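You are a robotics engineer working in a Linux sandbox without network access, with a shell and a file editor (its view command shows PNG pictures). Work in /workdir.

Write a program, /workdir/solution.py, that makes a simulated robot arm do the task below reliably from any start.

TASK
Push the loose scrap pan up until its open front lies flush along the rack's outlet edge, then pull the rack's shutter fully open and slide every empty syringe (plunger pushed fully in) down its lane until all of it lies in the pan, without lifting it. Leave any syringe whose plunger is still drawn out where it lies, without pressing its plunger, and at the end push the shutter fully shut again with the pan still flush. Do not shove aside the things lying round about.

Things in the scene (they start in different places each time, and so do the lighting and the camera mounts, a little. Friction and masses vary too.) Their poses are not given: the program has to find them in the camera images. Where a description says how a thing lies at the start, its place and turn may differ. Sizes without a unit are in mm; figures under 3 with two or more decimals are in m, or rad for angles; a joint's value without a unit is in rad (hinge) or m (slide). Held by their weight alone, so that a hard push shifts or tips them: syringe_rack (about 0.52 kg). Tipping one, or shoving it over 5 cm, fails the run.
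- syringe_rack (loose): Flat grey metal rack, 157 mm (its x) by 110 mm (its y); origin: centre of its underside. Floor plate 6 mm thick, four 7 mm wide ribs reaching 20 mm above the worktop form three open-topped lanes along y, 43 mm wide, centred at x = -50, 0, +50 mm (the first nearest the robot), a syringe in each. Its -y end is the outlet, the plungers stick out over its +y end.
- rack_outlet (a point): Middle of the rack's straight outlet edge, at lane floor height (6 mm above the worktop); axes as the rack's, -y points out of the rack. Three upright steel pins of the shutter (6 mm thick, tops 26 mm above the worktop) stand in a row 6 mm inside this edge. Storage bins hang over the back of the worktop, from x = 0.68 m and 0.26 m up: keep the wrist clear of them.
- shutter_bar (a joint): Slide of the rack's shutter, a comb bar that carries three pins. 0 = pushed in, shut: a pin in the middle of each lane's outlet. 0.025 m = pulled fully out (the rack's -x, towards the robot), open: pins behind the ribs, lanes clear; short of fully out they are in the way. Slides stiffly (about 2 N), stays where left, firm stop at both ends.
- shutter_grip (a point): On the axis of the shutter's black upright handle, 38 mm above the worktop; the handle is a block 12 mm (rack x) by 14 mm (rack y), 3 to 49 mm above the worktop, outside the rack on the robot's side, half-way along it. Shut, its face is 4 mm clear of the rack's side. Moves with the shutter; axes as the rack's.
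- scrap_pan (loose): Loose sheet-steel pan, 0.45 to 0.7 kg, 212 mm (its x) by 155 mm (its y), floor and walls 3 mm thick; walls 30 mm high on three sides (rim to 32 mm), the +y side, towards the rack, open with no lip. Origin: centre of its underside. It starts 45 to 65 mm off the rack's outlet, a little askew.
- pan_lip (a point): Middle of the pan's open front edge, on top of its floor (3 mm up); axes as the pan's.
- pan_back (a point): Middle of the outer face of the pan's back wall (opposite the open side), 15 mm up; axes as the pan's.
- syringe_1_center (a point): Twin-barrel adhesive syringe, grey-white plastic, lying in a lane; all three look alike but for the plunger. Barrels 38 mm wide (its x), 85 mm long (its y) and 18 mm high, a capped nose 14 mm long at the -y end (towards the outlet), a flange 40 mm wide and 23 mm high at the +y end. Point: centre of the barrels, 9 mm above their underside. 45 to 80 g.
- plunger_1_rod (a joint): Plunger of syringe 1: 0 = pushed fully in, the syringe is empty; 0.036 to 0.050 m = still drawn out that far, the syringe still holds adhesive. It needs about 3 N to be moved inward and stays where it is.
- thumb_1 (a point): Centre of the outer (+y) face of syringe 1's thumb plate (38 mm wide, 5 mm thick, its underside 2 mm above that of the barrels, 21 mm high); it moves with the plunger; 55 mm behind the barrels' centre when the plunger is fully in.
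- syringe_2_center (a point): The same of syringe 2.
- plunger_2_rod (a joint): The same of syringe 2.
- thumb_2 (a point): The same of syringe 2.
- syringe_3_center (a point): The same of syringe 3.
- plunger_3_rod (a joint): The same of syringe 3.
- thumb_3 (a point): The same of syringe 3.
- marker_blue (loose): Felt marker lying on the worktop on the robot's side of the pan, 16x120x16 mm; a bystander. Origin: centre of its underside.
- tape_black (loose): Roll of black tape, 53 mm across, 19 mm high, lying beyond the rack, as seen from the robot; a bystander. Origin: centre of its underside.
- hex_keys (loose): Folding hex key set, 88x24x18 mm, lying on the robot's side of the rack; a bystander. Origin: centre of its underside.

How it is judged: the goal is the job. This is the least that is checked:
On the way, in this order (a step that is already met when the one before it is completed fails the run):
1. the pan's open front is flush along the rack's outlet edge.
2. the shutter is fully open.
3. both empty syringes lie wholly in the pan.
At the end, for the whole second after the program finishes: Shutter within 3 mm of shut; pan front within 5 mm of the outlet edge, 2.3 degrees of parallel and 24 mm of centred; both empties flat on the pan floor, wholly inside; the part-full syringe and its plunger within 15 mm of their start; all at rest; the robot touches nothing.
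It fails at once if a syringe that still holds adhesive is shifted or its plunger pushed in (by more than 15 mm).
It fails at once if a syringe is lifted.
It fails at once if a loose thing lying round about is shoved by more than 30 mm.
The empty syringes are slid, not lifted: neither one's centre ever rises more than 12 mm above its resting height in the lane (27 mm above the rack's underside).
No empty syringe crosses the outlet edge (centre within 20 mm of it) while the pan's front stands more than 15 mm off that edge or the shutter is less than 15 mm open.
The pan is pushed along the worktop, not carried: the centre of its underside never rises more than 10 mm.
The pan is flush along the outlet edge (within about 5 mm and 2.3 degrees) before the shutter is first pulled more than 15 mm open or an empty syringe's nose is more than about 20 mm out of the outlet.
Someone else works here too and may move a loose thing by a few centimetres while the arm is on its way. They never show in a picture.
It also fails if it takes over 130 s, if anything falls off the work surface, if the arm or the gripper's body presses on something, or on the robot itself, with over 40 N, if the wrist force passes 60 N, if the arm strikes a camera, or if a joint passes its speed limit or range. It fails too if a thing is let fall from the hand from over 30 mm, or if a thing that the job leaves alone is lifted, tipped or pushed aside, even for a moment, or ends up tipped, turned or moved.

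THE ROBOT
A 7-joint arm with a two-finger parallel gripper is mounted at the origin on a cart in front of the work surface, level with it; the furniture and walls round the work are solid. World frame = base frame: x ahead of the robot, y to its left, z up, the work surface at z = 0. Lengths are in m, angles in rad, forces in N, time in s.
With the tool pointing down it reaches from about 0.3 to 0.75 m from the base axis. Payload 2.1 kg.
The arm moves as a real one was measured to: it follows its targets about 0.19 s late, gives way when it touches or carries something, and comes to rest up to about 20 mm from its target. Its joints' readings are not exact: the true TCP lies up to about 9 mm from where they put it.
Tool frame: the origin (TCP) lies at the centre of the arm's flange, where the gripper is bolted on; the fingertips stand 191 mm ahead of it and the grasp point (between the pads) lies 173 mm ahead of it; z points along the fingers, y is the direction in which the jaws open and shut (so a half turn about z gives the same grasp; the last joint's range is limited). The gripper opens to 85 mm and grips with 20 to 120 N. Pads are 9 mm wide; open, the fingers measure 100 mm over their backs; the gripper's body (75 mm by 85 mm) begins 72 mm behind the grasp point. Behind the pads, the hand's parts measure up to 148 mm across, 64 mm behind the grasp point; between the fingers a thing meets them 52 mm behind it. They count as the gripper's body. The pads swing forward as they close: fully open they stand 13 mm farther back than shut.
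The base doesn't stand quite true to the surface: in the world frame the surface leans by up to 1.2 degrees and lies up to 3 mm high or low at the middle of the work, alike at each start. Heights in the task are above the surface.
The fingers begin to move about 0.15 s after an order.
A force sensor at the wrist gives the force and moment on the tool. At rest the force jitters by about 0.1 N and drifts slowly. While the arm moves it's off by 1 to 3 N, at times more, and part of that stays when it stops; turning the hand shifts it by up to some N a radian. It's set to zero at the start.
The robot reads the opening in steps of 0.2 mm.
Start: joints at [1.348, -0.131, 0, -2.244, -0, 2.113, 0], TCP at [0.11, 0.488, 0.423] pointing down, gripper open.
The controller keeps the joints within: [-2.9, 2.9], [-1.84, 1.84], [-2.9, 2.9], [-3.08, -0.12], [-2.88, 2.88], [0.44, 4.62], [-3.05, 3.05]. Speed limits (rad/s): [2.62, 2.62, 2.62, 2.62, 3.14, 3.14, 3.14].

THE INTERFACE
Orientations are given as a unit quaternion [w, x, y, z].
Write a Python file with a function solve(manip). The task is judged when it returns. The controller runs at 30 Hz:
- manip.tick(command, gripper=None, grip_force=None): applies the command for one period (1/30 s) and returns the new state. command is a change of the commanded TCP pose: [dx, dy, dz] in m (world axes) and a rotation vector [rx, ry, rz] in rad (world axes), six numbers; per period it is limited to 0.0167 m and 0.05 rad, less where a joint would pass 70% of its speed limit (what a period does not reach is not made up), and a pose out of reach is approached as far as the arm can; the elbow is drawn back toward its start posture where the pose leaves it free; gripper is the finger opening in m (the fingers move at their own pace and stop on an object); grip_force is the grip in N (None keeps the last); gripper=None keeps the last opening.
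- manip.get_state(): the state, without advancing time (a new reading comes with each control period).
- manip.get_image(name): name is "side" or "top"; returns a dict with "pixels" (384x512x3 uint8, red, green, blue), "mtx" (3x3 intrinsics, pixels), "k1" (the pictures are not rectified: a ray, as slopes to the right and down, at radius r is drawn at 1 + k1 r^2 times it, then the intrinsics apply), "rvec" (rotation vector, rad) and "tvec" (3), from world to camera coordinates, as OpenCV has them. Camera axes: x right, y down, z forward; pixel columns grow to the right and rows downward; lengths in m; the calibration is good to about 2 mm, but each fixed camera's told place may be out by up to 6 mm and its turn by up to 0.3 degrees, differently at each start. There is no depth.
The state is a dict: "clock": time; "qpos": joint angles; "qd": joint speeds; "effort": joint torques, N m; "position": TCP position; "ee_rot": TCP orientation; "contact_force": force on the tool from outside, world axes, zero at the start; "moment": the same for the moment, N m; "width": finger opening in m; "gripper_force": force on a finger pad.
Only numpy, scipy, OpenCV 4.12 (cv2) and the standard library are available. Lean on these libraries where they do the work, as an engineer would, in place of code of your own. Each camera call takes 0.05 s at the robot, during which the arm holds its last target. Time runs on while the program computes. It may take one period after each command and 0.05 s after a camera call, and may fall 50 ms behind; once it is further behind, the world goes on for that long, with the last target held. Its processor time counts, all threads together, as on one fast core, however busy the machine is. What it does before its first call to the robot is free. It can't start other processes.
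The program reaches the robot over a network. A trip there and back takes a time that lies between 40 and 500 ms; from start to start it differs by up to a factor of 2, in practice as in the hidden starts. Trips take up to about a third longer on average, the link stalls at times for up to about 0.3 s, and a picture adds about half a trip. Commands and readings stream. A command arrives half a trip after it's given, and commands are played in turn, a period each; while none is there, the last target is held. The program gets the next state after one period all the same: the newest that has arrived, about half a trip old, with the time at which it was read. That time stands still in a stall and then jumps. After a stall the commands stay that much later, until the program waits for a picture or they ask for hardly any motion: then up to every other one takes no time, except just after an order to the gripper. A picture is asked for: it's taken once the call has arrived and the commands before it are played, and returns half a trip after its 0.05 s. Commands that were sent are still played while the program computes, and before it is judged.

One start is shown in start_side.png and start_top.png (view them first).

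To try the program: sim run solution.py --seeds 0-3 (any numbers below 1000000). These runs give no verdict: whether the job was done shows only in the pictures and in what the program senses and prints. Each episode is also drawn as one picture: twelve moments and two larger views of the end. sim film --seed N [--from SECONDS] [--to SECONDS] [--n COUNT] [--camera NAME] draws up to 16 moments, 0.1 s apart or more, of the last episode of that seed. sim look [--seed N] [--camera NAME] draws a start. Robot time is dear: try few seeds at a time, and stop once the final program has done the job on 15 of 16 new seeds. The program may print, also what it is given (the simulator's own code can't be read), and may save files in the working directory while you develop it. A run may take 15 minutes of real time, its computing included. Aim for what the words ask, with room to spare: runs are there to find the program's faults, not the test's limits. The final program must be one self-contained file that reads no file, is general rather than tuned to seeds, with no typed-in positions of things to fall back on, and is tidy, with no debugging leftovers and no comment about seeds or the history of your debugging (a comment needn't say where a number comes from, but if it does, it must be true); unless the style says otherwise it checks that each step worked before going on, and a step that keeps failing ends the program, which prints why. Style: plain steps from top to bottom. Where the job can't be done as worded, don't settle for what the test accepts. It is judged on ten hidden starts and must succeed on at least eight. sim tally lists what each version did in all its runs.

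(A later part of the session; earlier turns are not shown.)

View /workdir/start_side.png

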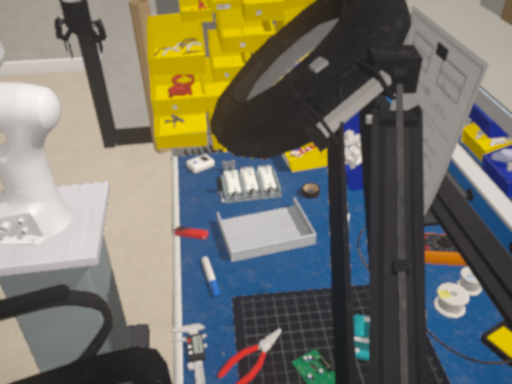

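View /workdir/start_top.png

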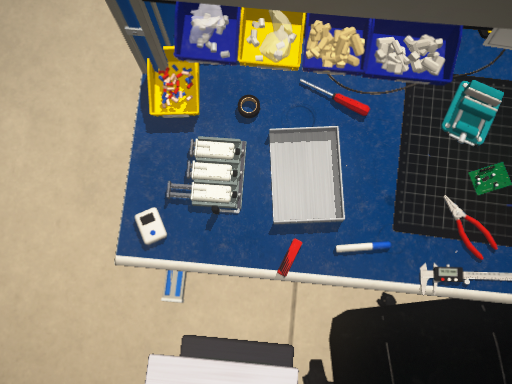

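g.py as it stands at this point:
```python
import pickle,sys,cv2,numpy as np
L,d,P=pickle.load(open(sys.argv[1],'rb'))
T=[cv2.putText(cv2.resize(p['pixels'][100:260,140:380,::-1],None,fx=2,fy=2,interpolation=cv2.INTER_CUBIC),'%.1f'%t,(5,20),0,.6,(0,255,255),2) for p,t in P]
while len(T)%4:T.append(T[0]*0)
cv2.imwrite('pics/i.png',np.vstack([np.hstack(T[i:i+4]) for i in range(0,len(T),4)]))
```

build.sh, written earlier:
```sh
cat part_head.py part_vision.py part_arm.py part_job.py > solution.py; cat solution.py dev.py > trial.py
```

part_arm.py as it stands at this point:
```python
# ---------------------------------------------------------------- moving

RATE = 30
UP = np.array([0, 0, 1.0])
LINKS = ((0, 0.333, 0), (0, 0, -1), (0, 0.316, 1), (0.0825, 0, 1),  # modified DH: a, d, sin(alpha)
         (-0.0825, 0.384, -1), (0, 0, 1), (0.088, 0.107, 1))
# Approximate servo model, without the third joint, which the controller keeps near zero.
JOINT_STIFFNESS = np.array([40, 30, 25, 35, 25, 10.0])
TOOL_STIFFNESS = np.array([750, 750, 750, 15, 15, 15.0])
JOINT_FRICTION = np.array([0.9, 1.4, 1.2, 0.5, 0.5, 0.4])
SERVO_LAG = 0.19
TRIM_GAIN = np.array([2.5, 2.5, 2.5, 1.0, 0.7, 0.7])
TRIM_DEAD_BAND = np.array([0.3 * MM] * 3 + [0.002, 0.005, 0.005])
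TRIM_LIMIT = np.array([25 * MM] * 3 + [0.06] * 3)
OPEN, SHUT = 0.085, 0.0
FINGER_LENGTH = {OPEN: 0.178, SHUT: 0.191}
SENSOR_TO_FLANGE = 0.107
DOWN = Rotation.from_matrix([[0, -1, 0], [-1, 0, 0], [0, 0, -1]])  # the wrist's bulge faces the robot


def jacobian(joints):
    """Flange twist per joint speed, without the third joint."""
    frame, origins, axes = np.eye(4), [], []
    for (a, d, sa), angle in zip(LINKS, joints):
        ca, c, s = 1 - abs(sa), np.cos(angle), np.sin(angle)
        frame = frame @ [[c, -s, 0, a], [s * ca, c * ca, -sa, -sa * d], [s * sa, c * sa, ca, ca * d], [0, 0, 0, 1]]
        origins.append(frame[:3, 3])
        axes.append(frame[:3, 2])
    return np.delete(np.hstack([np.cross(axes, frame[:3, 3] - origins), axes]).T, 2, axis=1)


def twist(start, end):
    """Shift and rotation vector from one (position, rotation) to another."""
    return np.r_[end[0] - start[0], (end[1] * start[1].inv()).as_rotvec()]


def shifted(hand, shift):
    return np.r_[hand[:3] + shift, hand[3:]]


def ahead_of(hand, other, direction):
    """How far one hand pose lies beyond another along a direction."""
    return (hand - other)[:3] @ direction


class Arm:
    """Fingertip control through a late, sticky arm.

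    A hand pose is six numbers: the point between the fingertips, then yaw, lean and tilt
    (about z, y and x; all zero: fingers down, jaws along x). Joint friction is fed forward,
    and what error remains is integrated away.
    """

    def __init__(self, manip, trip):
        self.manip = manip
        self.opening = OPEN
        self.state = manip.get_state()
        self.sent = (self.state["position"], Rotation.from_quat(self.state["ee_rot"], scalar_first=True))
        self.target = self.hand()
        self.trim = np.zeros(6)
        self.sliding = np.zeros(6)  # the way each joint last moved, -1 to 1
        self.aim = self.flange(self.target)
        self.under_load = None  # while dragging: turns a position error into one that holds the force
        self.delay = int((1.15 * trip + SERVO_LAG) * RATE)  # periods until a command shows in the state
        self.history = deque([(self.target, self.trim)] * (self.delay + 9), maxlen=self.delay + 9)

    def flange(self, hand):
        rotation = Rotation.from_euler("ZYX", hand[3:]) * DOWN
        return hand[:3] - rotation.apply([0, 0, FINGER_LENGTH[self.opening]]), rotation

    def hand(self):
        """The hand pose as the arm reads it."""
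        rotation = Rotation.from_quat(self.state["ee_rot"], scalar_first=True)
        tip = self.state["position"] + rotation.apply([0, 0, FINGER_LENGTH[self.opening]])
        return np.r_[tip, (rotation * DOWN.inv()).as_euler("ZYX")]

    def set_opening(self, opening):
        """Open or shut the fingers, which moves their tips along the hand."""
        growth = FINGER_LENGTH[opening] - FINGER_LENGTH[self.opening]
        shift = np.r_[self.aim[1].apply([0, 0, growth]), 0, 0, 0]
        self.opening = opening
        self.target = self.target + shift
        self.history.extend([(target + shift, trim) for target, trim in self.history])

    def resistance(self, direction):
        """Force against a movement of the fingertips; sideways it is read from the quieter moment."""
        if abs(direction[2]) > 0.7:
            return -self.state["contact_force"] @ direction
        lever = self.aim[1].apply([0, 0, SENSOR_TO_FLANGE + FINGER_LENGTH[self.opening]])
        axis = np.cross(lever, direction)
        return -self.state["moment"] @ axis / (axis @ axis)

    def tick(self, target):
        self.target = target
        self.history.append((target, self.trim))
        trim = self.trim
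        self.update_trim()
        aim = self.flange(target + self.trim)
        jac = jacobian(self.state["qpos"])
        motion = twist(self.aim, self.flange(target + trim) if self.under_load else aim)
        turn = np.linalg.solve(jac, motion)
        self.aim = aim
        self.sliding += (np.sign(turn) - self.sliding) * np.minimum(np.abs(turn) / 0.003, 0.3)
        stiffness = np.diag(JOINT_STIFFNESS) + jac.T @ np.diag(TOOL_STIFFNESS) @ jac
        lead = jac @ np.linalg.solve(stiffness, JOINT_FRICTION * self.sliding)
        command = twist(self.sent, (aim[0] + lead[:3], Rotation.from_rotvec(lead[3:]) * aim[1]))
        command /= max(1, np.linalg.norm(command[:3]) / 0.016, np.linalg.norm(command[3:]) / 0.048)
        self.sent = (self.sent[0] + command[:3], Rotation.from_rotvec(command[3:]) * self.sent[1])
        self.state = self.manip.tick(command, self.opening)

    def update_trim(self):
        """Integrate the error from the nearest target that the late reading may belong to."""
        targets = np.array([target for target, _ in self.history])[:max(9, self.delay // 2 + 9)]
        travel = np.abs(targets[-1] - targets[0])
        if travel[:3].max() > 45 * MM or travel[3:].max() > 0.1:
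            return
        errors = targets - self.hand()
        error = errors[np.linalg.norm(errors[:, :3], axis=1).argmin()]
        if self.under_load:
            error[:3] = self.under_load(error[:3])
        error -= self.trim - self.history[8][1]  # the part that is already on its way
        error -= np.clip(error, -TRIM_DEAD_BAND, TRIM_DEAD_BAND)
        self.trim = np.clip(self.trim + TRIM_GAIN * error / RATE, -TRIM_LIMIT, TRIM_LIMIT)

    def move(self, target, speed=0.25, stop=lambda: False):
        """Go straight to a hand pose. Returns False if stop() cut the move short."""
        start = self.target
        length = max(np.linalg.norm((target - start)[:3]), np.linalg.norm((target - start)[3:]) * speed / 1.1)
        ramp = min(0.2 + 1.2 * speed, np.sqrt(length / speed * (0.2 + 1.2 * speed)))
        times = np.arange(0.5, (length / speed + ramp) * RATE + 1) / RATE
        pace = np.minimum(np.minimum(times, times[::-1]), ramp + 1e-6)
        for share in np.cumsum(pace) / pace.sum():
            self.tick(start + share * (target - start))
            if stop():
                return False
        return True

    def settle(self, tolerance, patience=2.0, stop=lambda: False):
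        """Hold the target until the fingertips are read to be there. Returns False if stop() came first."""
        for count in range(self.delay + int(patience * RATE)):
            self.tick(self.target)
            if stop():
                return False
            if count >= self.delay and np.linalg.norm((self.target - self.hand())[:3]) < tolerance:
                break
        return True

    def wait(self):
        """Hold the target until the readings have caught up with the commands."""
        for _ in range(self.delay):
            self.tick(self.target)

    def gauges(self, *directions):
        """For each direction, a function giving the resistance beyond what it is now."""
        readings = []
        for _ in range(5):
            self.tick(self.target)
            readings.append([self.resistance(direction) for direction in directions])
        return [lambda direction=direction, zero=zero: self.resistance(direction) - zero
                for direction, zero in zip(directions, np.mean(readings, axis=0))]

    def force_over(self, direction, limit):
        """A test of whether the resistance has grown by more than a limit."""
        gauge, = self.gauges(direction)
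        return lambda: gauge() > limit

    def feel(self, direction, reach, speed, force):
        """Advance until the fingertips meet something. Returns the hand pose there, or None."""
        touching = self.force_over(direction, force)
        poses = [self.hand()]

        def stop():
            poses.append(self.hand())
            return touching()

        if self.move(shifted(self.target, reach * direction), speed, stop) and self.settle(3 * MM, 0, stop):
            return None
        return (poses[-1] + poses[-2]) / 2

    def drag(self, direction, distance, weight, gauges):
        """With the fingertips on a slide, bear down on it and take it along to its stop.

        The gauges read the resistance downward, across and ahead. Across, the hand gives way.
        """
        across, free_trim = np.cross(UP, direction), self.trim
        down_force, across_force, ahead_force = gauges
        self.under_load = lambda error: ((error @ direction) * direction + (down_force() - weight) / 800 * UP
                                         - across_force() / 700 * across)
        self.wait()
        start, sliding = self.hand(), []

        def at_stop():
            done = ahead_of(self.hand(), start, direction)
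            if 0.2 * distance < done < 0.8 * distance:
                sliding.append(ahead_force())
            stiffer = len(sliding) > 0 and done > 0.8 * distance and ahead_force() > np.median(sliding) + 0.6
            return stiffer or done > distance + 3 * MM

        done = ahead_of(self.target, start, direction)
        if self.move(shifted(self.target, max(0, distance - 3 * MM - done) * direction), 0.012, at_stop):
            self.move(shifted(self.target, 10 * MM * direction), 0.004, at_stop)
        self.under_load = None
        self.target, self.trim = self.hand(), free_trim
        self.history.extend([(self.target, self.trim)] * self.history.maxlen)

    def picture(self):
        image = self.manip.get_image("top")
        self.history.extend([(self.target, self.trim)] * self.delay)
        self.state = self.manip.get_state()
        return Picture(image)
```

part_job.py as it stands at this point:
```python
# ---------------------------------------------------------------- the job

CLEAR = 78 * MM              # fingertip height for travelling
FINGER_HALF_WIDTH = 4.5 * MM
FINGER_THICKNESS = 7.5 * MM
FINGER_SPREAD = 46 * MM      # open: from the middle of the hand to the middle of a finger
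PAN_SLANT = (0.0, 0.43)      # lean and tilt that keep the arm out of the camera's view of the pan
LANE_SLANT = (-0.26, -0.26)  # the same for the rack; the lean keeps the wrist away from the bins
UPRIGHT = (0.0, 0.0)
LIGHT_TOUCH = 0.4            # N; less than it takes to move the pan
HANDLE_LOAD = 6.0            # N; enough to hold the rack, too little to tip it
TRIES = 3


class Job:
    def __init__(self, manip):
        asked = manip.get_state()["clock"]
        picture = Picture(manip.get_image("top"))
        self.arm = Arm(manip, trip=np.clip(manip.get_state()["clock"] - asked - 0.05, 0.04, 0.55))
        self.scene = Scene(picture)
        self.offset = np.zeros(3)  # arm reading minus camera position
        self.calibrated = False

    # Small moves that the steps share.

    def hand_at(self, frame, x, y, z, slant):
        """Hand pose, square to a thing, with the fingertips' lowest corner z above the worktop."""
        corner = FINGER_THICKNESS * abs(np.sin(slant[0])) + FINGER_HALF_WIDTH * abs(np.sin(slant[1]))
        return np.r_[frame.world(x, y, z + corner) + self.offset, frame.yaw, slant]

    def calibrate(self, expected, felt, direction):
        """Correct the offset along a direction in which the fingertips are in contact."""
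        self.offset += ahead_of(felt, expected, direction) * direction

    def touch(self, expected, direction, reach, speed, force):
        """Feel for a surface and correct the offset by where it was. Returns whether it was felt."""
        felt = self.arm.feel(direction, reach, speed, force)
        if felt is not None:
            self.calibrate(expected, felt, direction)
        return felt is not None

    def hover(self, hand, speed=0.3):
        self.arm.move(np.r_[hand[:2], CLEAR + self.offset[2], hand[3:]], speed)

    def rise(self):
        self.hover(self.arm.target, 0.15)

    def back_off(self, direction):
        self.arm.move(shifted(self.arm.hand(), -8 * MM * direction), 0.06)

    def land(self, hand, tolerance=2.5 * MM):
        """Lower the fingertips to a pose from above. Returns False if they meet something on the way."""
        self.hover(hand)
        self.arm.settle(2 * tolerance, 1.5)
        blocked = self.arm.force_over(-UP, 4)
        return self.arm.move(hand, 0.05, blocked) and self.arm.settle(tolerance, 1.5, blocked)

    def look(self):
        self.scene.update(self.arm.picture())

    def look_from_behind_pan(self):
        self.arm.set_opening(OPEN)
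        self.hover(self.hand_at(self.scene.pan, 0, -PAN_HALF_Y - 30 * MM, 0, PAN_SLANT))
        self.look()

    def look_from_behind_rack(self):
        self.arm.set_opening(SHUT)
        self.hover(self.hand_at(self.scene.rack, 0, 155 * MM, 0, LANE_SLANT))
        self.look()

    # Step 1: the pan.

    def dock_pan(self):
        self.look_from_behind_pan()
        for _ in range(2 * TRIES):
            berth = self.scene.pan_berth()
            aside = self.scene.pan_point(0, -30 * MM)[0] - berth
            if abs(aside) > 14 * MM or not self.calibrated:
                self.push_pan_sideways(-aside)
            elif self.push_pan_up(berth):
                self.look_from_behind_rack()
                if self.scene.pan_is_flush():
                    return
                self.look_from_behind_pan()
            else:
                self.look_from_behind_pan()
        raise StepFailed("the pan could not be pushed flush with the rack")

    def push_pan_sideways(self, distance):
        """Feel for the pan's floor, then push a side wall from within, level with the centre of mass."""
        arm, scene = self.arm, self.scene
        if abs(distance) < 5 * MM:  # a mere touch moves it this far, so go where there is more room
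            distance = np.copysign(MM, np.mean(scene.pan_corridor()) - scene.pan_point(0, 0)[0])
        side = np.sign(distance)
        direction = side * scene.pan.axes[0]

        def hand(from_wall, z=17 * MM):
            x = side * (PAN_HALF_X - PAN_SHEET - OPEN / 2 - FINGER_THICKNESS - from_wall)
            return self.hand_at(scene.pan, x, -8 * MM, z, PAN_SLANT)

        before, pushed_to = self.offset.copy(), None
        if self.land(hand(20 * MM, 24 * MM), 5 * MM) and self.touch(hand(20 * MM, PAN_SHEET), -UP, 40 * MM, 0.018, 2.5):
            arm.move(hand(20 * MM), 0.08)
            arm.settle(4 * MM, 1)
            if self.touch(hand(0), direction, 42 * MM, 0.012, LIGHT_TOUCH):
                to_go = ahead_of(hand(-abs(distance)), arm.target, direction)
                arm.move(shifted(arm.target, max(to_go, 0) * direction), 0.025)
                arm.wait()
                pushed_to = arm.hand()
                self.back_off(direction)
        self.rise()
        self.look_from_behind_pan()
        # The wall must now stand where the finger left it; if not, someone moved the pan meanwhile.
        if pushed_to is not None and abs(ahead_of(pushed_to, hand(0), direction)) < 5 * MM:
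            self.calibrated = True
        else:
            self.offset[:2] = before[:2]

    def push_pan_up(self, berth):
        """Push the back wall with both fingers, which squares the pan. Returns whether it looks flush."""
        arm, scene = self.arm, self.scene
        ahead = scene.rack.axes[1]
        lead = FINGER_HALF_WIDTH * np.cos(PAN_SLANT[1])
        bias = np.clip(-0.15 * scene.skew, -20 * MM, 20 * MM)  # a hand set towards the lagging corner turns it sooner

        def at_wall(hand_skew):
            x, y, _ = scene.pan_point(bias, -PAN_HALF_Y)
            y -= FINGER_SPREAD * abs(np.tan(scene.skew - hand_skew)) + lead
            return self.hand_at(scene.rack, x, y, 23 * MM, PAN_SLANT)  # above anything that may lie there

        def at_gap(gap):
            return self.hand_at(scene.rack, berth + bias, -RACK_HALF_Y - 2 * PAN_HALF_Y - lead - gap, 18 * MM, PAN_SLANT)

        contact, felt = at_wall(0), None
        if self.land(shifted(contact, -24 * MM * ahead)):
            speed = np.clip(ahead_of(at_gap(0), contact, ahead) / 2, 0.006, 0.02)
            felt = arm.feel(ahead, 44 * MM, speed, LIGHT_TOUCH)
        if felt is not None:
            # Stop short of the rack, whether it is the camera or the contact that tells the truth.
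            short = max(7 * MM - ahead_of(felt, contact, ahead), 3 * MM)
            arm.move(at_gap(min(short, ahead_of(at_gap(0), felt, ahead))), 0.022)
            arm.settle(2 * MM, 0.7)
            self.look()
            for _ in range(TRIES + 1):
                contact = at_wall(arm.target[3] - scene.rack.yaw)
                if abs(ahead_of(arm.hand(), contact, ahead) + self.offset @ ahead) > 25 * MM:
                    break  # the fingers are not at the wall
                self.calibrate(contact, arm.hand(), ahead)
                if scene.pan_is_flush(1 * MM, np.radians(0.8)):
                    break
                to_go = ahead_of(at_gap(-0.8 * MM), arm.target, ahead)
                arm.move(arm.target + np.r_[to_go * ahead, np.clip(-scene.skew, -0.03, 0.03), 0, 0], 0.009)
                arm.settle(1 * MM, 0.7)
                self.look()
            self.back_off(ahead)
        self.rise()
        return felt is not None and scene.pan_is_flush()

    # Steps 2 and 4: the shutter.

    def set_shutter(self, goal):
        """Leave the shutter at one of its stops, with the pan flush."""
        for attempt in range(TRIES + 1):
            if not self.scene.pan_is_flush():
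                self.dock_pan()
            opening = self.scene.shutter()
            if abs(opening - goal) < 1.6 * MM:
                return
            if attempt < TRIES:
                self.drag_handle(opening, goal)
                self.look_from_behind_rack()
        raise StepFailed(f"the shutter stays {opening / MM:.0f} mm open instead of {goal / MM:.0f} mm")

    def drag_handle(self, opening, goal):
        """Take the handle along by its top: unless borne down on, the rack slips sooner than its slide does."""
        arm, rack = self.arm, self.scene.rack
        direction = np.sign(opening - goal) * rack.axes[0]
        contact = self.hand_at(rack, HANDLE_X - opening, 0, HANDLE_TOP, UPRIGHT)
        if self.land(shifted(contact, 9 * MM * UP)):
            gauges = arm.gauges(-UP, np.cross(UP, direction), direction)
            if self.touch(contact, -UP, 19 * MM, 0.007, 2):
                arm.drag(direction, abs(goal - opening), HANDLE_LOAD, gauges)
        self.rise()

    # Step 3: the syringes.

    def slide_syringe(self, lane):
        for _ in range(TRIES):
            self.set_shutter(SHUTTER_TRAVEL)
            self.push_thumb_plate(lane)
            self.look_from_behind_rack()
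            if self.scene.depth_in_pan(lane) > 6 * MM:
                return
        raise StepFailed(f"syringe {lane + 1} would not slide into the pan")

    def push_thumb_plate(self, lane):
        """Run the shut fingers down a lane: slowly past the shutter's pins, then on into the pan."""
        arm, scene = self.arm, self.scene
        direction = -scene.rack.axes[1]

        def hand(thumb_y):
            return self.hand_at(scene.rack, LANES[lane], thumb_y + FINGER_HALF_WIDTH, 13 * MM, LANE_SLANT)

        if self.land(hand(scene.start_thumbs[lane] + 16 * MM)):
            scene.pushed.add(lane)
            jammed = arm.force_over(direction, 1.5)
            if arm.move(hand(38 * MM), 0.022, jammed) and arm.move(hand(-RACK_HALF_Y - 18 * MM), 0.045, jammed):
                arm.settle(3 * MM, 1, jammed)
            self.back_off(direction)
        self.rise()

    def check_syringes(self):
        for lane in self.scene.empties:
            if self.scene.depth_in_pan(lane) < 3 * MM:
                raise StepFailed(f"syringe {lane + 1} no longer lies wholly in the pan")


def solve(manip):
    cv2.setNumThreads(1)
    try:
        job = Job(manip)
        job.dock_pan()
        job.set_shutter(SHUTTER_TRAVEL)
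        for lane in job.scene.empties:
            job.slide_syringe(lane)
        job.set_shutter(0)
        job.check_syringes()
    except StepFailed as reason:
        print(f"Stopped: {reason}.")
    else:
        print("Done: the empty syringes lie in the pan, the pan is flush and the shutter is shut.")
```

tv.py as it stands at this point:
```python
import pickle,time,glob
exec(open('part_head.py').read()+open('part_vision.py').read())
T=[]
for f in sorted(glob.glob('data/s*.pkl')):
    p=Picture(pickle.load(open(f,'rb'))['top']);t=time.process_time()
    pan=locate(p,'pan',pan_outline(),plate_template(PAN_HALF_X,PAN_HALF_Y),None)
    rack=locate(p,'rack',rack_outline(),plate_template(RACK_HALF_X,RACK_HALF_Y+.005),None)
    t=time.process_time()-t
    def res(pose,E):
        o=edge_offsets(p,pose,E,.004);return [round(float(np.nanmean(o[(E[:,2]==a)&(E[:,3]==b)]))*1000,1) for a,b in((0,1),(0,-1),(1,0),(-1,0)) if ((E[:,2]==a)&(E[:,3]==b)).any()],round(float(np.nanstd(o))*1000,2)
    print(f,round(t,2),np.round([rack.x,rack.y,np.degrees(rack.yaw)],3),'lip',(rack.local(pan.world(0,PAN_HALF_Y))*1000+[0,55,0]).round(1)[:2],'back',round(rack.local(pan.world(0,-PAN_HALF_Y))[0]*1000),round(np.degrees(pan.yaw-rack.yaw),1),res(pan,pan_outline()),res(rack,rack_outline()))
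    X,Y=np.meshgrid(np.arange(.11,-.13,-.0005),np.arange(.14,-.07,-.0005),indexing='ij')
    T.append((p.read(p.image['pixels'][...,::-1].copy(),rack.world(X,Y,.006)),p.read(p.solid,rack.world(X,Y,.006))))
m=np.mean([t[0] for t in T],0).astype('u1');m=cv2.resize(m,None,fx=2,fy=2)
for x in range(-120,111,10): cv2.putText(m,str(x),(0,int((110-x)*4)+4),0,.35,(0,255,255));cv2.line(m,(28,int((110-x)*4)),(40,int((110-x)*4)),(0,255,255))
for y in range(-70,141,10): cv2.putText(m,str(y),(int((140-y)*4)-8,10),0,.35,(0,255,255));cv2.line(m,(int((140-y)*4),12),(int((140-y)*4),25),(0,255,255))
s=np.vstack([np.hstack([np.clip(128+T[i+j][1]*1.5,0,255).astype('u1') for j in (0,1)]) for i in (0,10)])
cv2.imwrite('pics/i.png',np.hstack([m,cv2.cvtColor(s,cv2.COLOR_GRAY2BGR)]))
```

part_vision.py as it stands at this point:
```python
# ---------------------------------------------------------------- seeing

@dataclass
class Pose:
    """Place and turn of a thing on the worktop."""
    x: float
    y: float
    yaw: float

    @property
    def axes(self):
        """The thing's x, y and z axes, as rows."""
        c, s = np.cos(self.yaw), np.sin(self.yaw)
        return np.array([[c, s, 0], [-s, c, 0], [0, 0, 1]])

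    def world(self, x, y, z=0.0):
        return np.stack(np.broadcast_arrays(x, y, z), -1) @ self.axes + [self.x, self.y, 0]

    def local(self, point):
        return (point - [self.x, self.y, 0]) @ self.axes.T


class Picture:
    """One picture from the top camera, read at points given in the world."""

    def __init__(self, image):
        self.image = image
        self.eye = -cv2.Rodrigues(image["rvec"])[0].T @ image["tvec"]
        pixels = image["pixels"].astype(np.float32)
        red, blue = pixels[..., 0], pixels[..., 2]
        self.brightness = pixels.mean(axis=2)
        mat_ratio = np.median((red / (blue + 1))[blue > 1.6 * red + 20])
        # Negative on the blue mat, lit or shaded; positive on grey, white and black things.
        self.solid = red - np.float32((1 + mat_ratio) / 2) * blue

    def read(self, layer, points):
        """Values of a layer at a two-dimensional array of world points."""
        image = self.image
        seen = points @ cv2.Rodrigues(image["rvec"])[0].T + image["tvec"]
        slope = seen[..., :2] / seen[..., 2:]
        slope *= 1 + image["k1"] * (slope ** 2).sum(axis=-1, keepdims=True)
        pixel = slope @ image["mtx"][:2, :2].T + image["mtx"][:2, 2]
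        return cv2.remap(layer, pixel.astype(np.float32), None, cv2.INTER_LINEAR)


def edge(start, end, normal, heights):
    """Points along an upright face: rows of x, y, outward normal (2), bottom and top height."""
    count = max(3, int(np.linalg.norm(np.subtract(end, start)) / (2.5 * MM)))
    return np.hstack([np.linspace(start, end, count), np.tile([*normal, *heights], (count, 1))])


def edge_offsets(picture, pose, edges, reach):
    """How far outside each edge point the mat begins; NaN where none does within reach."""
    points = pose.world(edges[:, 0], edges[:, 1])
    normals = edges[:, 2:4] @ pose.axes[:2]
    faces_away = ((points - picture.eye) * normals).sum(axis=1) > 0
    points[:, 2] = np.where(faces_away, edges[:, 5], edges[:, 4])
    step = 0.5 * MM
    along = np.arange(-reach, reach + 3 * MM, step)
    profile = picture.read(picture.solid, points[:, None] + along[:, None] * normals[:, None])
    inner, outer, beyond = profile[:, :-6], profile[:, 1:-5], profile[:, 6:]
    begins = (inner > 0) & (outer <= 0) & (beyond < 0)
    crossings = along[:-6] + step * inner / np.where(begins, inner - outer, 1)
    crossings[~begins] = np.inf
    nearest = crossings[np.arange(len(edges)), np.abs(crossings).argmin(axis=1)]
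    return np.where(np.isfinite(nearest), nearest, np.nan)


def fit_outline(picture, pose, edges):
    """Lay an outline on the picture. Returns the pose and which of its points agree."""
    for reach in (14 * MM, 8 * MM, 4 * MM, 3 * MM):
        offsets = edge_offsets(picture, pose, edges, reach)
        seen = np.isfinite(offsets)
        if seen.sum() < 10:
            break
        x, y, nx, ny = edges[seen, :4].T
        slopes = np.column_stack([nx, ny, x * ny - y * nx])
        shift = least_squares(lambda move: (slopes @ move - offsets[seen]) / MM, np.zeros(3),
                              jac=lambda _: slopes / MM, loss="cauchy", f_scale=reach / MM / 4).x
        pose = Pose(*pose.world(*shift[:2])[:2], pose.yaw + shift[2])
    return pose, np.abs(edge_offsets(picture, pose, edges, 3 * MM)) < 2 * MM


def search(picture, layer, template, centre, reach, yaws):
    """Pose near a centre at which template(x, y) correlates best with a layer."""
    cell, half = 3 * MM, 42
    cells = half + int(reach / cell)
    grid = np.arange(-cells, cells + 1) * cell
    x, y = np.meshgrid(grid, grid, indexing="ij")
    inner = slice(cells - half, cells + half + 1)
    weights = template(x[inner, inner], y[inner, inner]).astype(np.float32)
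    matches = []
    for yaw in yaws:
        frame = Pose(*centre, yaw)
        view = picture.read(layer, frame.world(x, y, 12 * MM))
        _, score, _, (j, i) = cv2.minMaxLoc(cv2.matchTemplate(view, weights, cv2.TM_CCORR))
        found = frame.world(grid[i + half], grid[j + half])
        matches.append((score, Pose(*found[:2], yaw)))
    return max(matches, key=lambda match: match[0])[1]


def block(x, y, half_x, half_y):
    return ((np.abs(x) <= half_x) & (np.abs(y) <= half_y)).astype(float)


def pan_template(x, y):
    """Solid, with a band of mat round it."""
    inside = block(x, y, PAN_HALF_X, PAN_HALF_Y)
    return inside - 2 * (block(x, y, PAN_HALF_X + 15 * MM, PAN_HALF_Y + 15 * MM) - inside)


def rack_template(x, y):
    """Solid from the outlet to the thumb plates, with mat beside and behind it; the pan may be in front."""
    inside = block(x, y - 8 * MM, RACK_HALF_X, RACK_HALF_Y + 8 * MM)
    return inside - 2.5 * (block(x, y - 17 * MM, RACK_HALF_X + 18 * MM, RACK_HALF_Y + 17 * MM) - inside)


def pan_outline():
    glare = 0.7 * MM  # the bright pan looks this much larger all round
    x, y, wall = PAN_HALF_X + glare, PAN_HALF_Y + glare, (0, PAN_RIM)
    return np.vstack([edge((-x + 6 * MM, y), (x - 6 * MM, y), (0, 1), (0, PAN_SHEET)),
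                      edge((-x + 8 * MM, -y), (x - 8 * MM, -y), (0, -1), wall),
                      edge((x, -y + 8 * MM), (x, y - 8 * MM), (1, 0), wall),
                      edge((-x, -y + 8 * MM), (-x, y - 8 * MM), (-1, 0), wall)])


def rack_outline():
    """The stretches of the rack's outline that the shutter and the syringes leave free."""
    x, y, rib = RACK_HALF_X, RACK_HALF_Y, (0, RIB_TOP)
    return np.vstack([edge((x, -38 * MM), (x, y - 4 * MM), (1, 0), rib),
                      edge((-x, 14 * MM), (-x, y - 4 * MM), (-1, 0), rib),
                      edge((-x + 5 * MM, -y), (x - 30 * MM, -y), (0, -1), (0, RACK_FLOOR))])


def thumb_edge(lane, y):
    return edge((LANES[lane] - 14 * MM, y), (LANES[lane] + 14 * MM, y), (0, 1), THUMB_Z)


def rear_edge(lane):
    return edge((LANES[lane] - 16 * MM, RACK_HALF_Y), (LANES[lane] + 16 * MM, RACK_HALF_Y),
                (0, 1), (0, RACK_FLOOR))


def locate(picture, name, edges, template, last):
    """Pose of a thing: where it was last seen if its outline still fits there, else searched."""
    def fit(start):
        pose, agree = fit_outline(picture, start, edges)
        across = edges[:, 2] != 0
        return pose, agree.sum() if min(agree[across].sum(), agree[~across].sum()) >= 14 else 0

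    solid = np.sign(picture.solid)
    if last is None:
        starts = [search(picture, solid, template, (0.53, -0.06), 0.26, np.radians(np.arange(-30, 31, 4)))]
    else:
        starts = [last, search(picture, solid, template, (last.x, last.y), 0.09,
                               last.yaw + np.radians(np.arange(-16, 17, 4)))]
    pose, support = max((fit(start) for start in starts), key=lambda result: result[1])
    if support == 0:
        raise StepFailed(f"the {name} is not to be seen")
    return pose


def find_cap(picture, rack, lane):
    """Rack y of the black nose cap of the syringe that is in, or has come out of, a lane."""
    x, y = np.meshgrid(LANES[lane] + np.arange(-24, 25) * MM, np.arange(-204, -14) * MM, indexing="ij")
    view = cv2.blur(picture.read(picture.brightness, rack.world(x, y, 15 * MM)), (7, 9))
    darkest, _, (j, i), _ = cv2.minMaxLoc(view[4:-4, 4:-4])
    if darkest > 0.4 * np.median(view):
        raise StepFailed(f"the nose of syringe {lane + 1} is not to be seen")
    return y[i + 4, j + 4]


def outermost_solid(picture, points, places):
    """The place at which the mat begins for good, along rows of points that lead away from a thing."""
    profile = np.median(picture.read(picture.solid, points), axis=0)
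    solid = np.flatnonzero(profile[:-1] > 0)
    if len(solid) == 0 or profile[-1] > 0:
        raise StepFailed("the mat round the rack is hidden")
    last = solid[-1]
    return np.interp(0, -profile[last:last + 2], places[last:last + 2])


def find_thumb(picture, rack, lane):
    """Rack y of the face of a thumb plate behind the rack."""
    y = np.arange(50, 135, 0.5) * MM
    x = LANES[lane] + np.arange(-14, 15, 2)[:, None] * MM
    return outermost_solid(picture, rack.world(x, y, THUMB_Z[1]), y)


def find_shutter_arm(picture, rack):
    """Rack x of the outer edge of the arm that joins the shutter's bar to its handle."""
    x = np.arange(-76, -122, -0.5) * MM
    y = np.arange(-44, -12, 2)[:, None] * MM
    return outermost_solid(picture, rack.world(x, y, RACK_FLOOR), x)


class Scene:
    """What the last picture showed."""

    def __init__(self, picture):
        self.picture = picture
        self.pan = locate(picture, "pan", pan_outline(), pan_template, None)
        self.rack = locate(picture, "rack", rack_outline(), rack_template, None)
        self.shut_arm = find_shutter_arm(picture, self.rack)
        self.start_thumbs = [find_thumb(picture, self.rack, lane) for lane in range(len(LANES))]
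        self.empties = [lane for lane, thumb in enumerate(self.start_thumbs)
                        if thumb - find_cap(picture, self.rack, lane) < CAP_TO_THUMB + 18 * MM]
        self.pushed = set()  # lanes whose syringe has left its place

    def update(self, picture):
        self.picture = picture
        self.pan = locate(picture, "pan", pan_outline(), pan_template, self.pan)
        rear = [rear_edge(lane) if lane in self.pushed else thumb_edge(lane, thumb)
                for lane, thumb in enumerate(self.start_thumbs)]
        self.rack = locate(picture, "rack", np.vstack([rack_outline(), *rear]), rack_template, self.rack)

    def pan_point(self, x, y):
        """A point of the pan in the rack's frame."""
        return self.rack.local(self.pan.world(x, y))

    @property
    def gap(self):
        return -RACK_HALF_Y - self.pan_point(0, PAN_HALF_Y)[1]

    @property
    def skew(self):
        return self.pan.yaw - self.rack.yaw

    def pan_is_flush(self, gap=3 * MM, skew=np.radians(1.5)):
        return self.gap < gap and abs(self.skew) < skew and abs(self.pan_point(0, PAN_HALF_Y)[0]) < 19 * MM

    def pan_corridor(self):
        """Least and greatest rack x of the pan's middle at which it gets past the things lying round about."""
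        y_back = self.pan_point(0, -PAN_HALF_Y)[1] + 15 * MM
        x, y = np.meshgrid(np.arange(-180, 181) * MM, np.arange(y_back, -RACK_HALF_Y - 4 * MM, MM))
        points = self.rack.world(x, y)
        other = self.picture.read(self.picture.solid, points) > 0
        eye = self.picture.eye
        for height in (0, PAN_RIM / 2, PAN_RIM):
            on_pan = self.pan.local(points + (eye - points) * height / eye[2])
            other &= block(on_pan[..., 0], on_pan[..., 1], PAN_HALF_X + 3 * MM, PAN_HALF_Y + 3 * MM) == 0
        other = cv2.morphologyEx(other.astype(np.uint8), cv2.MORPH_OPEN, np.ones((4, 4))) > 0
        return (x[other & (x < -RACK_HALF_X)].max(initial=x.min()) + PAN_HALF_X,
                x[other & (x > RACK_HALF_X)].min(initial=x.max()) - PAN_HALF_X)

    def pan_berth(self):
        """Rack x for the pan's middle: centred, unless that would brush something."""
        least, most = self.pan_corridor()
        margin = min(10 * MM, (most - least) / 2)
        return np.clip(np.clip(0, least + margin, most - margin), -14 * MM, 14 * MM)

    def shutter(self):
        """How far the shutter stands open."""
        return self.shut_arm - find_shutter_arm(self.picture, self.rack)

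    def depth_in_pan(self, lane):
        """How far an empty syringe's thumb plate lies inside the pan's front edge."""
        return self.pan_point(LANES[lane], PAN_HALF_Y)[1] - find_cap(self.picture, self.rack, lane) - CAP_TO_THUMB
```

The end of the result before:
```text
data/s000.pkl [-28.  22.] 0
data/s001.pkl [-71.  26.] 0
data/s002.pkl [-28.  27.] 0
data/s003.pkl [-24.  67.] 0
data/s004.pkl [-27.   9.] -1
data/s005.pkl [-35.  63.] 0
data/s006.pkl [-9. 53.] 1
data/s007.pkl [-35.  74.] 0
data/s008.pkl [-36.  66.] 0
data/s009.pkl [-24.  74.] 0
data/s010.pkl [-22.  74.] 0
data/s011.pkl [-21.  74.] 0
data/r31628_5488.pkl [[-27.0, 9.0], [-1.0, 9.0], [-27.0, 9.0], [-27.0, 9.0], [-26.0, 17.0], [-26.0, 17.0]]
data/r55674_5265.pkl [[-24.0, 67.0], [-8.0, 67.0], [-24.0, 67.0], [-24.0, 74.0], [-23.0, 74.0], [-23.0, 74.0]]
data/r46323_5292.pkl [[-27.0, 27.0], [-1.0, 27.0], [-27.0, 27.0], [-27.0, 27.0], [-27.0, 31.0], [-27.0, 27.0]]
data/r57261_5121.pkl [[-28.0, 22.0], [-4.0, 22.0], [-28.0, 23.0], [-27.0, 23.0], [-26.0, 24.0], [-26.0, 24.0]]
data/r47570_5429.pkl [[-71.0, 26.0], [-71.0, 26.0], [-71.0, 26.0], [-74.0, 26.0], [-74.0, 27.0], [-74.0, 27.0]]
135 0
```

```bash
cd /workdir; python3 g.py data/r31628_5488.pkl
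```

View /workdir/pics/i.png

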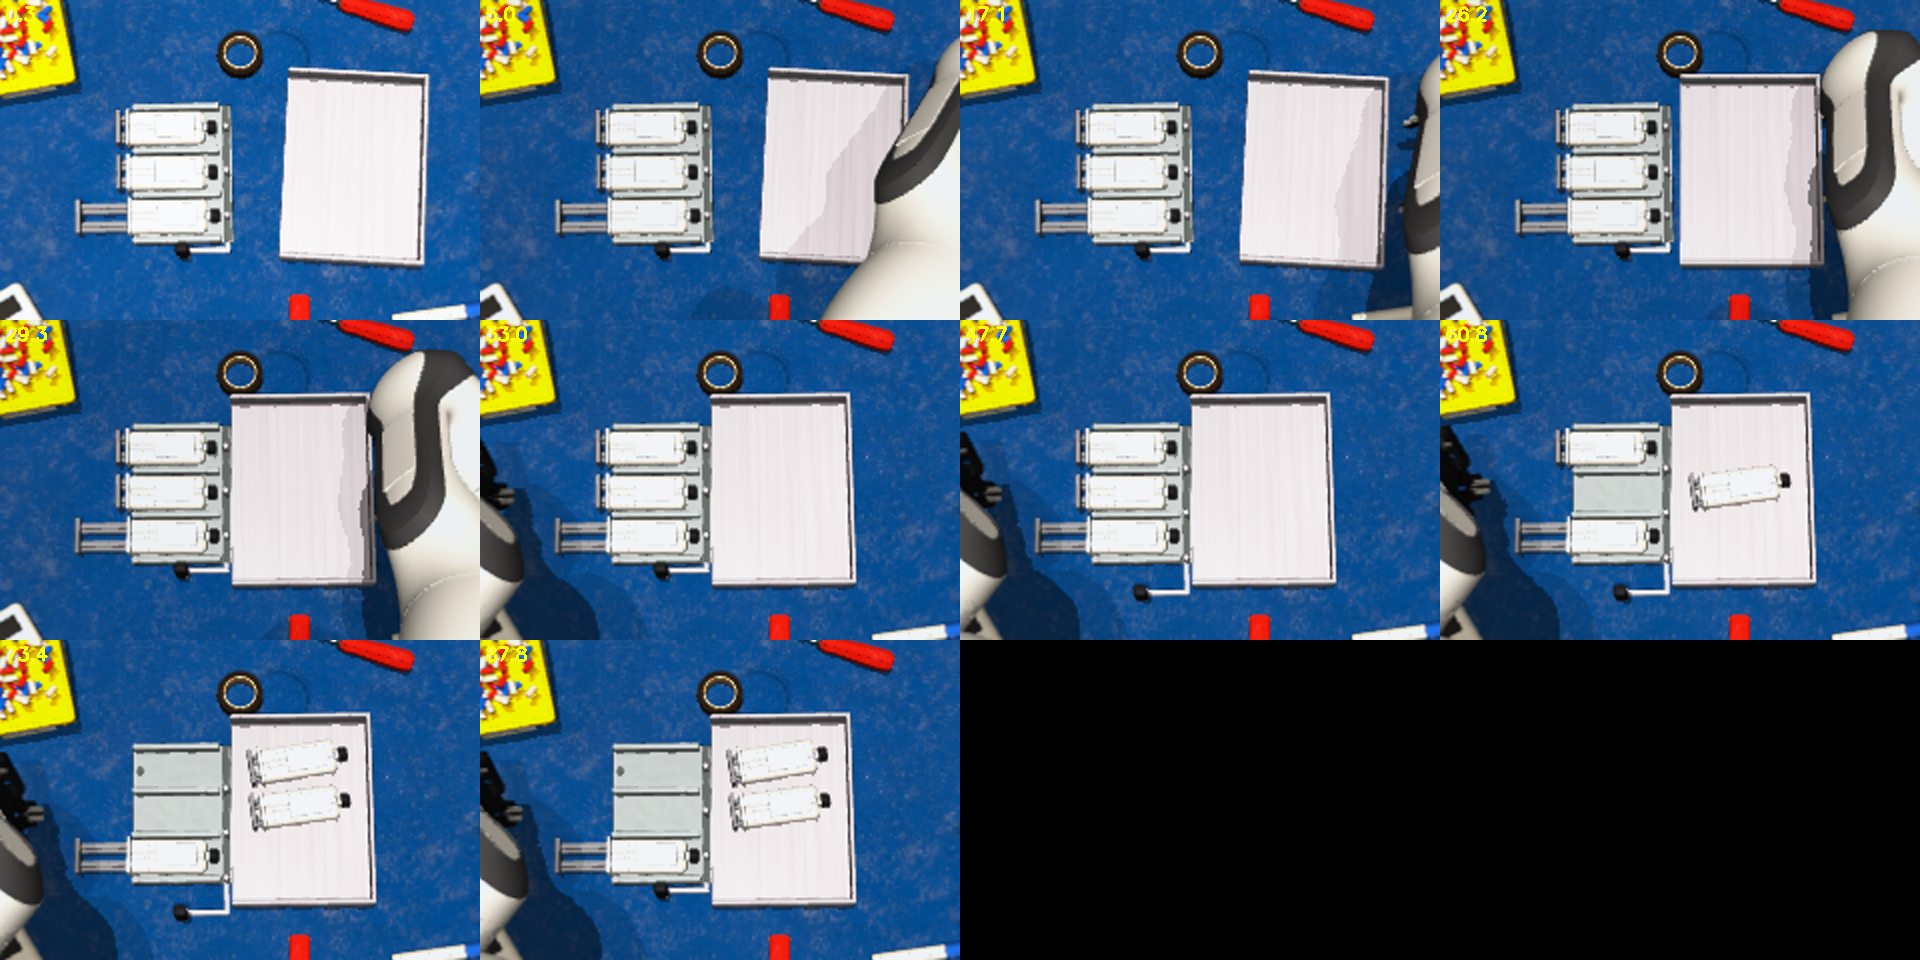

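```bash
cd /workdir; python3 - <<'E'
s=open('part_arm.py').read()
s=s.replace('''    def gauges(''','''    def wait_for_elbow(self):
        """After a long swing the elbow trails; give the controller time to draw it back."""
        for _ in range(2 * RATE):
            if abs(self.state["qpos"][2]) < 0.15:
                break
            self.tick(self.target)

    def gauges(''')
open('part_arm.py','w').write(s)
s=open('part_job.py').read()
s=s.replace('''0, PAN_SLANT))
        self.look()''','''0, PAN_SLANT))
        self.arm.wait_for_elbow()
        self.look()''')
open('part_job.py','w').write(s)
s=open('part_vision.py').read()
s=s.replace("[1] + 15 * MM\n","[1] + 25 * MM\n")
open('part_vision.py','w').write(s)
s=open('dev.py').read()
s=s.replace("sh,dp,","sh,dp,np.round(np.array(s.pan_corridor())*1e3) if len(P)<4 else '',")
open('dev.py','w').write(s)
E
sh build.sh; sim run trial.py --seeds 5-11 | grep -v -e dragged -e drawn
```

```text
seed 5: ran (99.24 s, 1.45 s of it while the program computed)
  peaks (forces smoothed over 0.04 s; joint_speed as a share of its limit): {'wrist_N': 8.46, 'joint_speed': 0.62}
  printed:
      0.7 look gap 57.6 skew -6.05 lat 3.1 | rack d 0.0 0.0 0.00 | sh 0.0 [-180, -189] [-35.  63.] [0, 2] [ 0.558 -0.027]
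      7.1 look gap 57.5 skew -5.92 lat 3.0 | rack d -0.0 -0.0 -0.04 | sh -0.1 [-180, -189] [-35.  63.]  
     12.9   offset [0.  0.  4.7]
     18.2   offset [ 4.  -0.5  4.7]
     21.9 look gap 58.1 skew -5.85 lat 8.6 | rack d -0.0 -0.0 -0.05 | sh -0.0 [-181, -189] [-35.  63.]  
     32.0 look gap 10.3 skew -0.83 lat 0.5 | rack d -0.0 -0.0 -0.05 | sh -0.0 [-138, -137]   
     32.0   offset [ 4.  -3.9  4.7]
     35.4 look gap -0.6 skew 0.12 lat 0.6 | rack d -0.1 0.3 -0.46 | sh 0.1 [-129, -125]   
     35.4   offset [ 4.  -4.1  4.7]
     39.3 look gap -0.6 skew 0.07 lat 0.6 | rack d -0.1 0.3 -0.46 | sh 0.2 [-128, -125]   
     47.3   offset [ 4.  -4.1  1.2]
     55.1 look gap -0.6 skew 0.07 lat 1.9 | rack d -1.3 0.3 -0.48 | sh 25.5 [-128, -125]   
     69.6 look gap -0.6 skew 0.11 lat 1.9 | rack d -1.3 0.4 -0.52 | sh 25.5 [19, -125]   
     82.9 look gap -0.6 skew 0.13 lat 1.9 | rack d -1.3 0.3 -0.53 | sh 25.5 [19, 21]   
     90.4   offset [ 4.  -4.1  0.5]
     97.6 look gap -0.3 skew 0.30 lat 0.9 | rack d -0.1 0.6 -0.69 | sh 0.1 [20, 21]   
    Done: the empty syringes lie in the pan, the pan is flush and the shutter is shut.
     97.6 end delay 21 log 45655_5352
seed 6: ran (88.06 s, 1.45 s of it while the program computed)
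  peaks (forces smoothed over 0.04 s; joint_speed as a share of its limit): {'wrist_N': 8.46, 'joint_speed': 0.64}
  printed:
      0.5 look gap 53.4 skew -2.56 lat 11.4 | rack d 0.0 0.0 0.00 | sh 0.0 [-174, -181] [-9. 53.] [0, 1] [ 0.566 -0.067]
      6.7 look gap 53.4 skew -2.76 lat 11.4 | rack d -0.0 -0.0 0.01 | sh -0.0 [-174, -181] [-9. 53.]  
     11.8   offset [0. 0. 4.]
     16.2   offset [-0.5  0.   4. ]
     19.5 look gap 53.7 skew -2.38 lat 5.1 | rack d -0.0 -0.0 0.01 | sh -0.1 [-175, -182] [-9. 53.]  
     27.7 look gap 7.0 skew -0.77 lat 2.8 | rack d 0.0 -0.1 0.03 | sh 0.1 [-129, -135]   
     27.7   offset [-0.5 -3.   4. ]
     30.5 look gap 0.9 skew -0.29 lat 2.4 | rack d 0.0 0.1 -0.03 | sh 0.1 [-124, -129]   
     30.5   offset [-0.5 -1.9  4. ]
     34.2 look gap 0.9 skew -0.16 lat 2.4 | rack d 0.0 0.3 -0.05 | sh 0.1 [-124, -129]   
     41.2   offset [-0.5 -1.9  1.5]
     48.8 look gap 1.0 skew -0.14 lat 7.0 | rack d -4.7 0.3 -0.03 | sh 25.6 [-124, -129]   
     61.1 look gap 1.0 skew -0.00 lat 7.1 | rack d -4.6 0.4 -0.17 | sh 25.5 [23, -129]   
     73.5 look gap 1.0 skew -0.01 lat 7.1 | rack d -4.6 0.4 -0.16 | sh 25.5 [23, 23]   
     80.0   offset [-0.5 -1.9  1. ]
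     86.5 look gap 1.1 skew 0.09 lat 5.8 | rack d -3.1 0.5 -0.29 | sh 0.3 [23, 23]   
    Done: the empty syringes lie in the pan, the pan is flush and the shutter is shut.
     86.5 end delay 12 log 84021_5186
seed 7: ran (98.47 s, 1.52 s of it while the program computed)
  peaks (forces smoothed over 0.04 s; joint_speed as a share of its limit): {'wrist_N': 8.74, 'joint_speed': 0.62}
  printed:
      0.7 look gap 47.8 skew 4.17 lat -9.2 | rack d 0.0 0.0 0.00 | sh 0.0 [-176, -173] [-35.  74.] [0, 1] [0.567 0.048]
      7.0 look gap 47.8 skew 4.14 lat -9.3 | rack d -0.0 -0.0 0.01 | sh -0.0 [-176, -173] [-35.  74.]  
     13.1   offset [0.  0.  3.7]
     18.3   offset [-0.2 -0.   3.7]
     22.1 look gap 47.3 skew 4.23 lat -2.2 | rack d -0.0 -0.0 0.01 | sh -0.0 [-176, -172] [-35.  74.]  
     31.9 look gap 11.0 skew -1.16 lat 4.7 | rack d -0.0 -0.0 0.02 | sh -0.0 [-135, -136]   
     31.9   offset [-0.2 -3.8  3.7]
     35.4 look gap 0.1 skew -0.21 lat 1.8 | rack d -0.1 0.3 -0.15 | sh -0.2 [-125, -125]   
     35.4   offset [-0.2 -3.3  3.7]
     39.2 look gap 0.4 skew -0.03 lat 2.1 | rack d -0.1 1.2 -0.29 | sh -0.2 [-125, -125]   
     47.4   offset [-0.2 -3.3  0.2]
     55.0 look gap 0.5 skew -0.07 lat 3.4 | rack d -1.5 1.3 -0.23 | sh 24.0 [-125, -124]   
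     68.6 look gap 0.5 skew 0.01 lat 3.5 | rack d -1.5 1.4 -0.31 | sh 24.0 [17, -125]   
     82.7 look gap 0.5 skew 0.01 lat 3.5 | rack d -1.5 1.3 -0.31 | sh 23.9 [18, 18]   
     89.6   offset [-0.2 -3.3 -0.2]
     96.8 look gap 0.4 skew 0.12 lat 3.3 | rack d -1.1 1.3 -0.43 | sh -1.0 [17, 18]   
    Done: the empty syringes lie in the pan, the pan is flush and the shutter is shut.
     96.8 end delay 21 log 77481_5228
seed 8: ran (97.04 s, 1.56 s of it while the program computed)
  peaks (forces smoothed over 0.04 s; joint_speed as a share of its limit): {'wrist_N': 8.73, 'joint_speed': 0.62}
  printed:
      0.7 look gap 57.2 skew -1.69 lat 9.3 | rack d 0.0 0.0 0.00 | sh 0.0 [-181, -180] [-28.  74.] [0, 1] [0.526 0.032]
      7.1 look gap 57.3 skew -1.67 lat 9.2 | rack d 0.0 -0.0 0.02 | sh -0.0 [-181, -180] [-28.  74.]  
     13.0   offset [0.  0.  2.5]
     17.7   offset [2.2 0.1 2.5]
     21.3 look gap 57.6 skew -1.61 lat 1.9 | rack d 0.0 -0.0 0.02 | sh -0.0 [-181, -181] [-28.  74.]  
     30.7 look gap 8.5 skew -0.93 lat 2.1 | rack d 0.0 0.0 0.02 | sh -0.0 [-133, -131]   
     30.7   offset [ 2.3 -1.4  2.5]
     33.9 look gap -0.1 skew 0.21 lat 1.3 | rack d -0.1 0.2 -0.35 | sh -0.1 [-125, -123]   
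     33.9   offset [ 2.3 -1.7  2.5]
     37.8 look gap 0.0 skew 0.12 lat 1.5 | rack d -0.1 0.2 -0.34 | sh -0.1 [-125, -123]   
     45.6   offset [ 2.3 -1.7 -0.2]
     53.4 look gap 0.1 skew 0.20 lat 3.5 | rack d -2.0 0.2 -0.40 | sh 24.7 [-125, -123]   
     67.3 look gap 0.2 skew 0.38 lat 3.7 | rack d -2.1 0.3 -0.57 | sh 24.6 [20, -123]   
     81.1 look gap 0.4 skew 0.36 lat 3.6 | rack d -2.1 0.5 -0.55 | sh 24.6 [21, 22]   
     87.8   offset [ 2.3 -1.7 -0.5]
     95.3 look gap 0.4 skew 0.26 lat 2.4 | rack d -0.8 0.6 -0.49 | sh -0.1 [20, 22]   
    Done: the empty syringes lie in the pan, the pan is flush and the shutter is shut.
     95.3 end delay 20 log 20278_5394
seed 9: stopped at 16.22 s: the arm or the gripper's body pressed on something with over 40 N (arm wrist2 on rail_bin_3_c0) (16.22 s, 0.35 s of it while the program computed)
  peaks (forces smoothed over 0.04 s; joint_speed as a share of its limit): {'wrist_N': 5.11, 'joint_speed': 0.36}
  printed:
      0.6 look gap 47.1 skew 5.69 lat -3.4 | rack d 0.0 0.0 0.00 | sh 0.0 [-177, -169] [-36.  71.] [0, 2] [0.565 0.019]
      6.3 look gap 47.1 skew 5.62 lat -3.4 | rack d 0.0 -0.0 0.01 | sh -0.0 [-177, -169] [ 6. 71.]  
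     11.5   offset [0.  0.  3.9]
seed 10: ran (94.94 s, 1.13 s of it while the program computed)
  peaks (forces smoothed over 0.04 s; joint_speed as a share of its limit): {'wrist_N': 8.64, 'joint_speed': 0.66}
  printed:
      0.6 look gap 62.2 skew 4.63 lat -5.1 | rack d 0.0 0.0 0.00 | sh 0.0 [-194, -189] [-22.  74.] [0, 1] [ 0.55  -0.033]
      7.2 look gap 62.2 skew 4.75 lat -5.5 | rack d -0.0 -0.0 0.00 | sh -0.1 ['?', '?'] [-22.  74.]  
     12.8   offset [0.  0.  4.3]
     17.9   offset [1.6 0.1 4.3]
     21.4 look gap 61.4 skew 4.74 lat 3.8 | rack d -0.0 -0.0 0.00 | sh -0.1 ['?', '?'] [-22.  74.]  
     31.2 look gap 7.3 skew -1.21 lat 3.0 | rack d -0.0 -0.1 0.02 | sh 0.0 ['?', '?']   
     31.2   offset [ 1.4 -6.7  4.3]
     34.5 look gap -0.4 skew 0.13 lat 1.2 | rack d 0.0 0.2 -0.50 | sh 0.0 [-129, '?']   
     34.5   offset [ 1.4 -6.3  4.3]
     38.4 look gap -0.3 skew 0.05 lat 1.5 | rack d 0.1 0.5 -0.51 | sh 0.2 [-128, -127]   
     46.0   offset [ 1.4 -6.3  0.9]
     53.2 look gap -0.3 skew 0.19 lat 3.2 | rack d -1.4 0.6 -0.64 | sh 25.2 [-128, -127]   
     66.7 look gap -0.4 skew 0.23 lat 3.2 | rack d -1.4 0.5 -0.68 | sh 25.1 [19, -127]   
     79.6 look gap -0.3 skew 0.20 lat 3.1 | rack d -1.4 0.6 -0.65 | sh 25.1 [19, 23]   
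     86.3   offset [ 1.4 -6.3  0.5]
     93.3 look gap -0.1 skew 0.12 lat 1.0 | rack d 0.7 0.7 -0.57 | sh 0.2 [19, 23]   
    Done: the empty syringes lie in the pan, the pan is flush and the shutter is shut.
     93.3 end delay 16 log 16911_5341
seed 11: ran (94.8 s, 1.22 s of it while the program computed)
  peaks (forces smoothed over 0.04 s; joint_speed as a share of its limit): {'wrist_N': 8.55, 'joint_speed': 0.62}
  printed:
      0.6 look gap 46.6 skew -4.90 lat 2.7 | rack d 0.0 0.0 0.00 | sh 0.0 [-167, -176] [-21.  74.] [0, 2] [0.544 0.029]
      6.9 look gap 46.6 skew -4.92 lat 2.6 | rack d -0.0 0.0 0.02 | sh 0.0 [-167, -176] [-21.  74.]  
     12.3   offset [0.  0.  3.5]
     18.1   offset [10.5 -1.5  3.5]
     21.8 look gap 47.1 skew -4.63 lat 9.3 | rack d -0.0 0.0 0.02 | sh -0.0 [-168, -176] [-22.  74.]  
     31.0 look gap 8.0 skew -0.76 lat 1.1 | rack d -0.0 0.0 0.03 | sh -0.0 [-132, -134]   
     31.0   offset [10.4 -2.8  3.5]
     34.1 look gap -0.1 skew 0.09 lat 0.7 | rack d -0.0 0.2 -0.25 | sh -0.1 [-125, -125]   
     34.1   offset [10.4 -2.8  3.5]
     38.0 look gap -0.2 skew 0.25 lat 0.7 | rack d 0.0 0.2 -0.36 | sh -0.0 [-125, -125]   
     45.6   offset [10.4 -2.8  0.2]
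     52.8 look gap -0.2 skew 0.24 lat 1.1 | rack d -0.4 0.3 -0.34 | sh 25.3 [-126, -125]   
     65.7 look gap -0.4 skew -0.00 lat 0.9 | rack d -0.4 0.0 -0.09 | sh 25.4 [20, -125]   
     79.0 look gap -0.5 skew 0.08 lat 0.9 | rack d -0.4 -0.0 -0.18 | sh 25.4 [20, 21]   
     86.1   offset [10.4 -2.8 -0.2]
     93.3 look gap -0.5 skew 0.06 lat 1.0 | rack d -0.4 -0.0 -0.17 | sh 0.1 [20, 21]   
    Done: the empty syringes lie in the pan, the pan is flush and the shutter is shut.
     93.3 end delay 16 log 68773_5391
7 run
```

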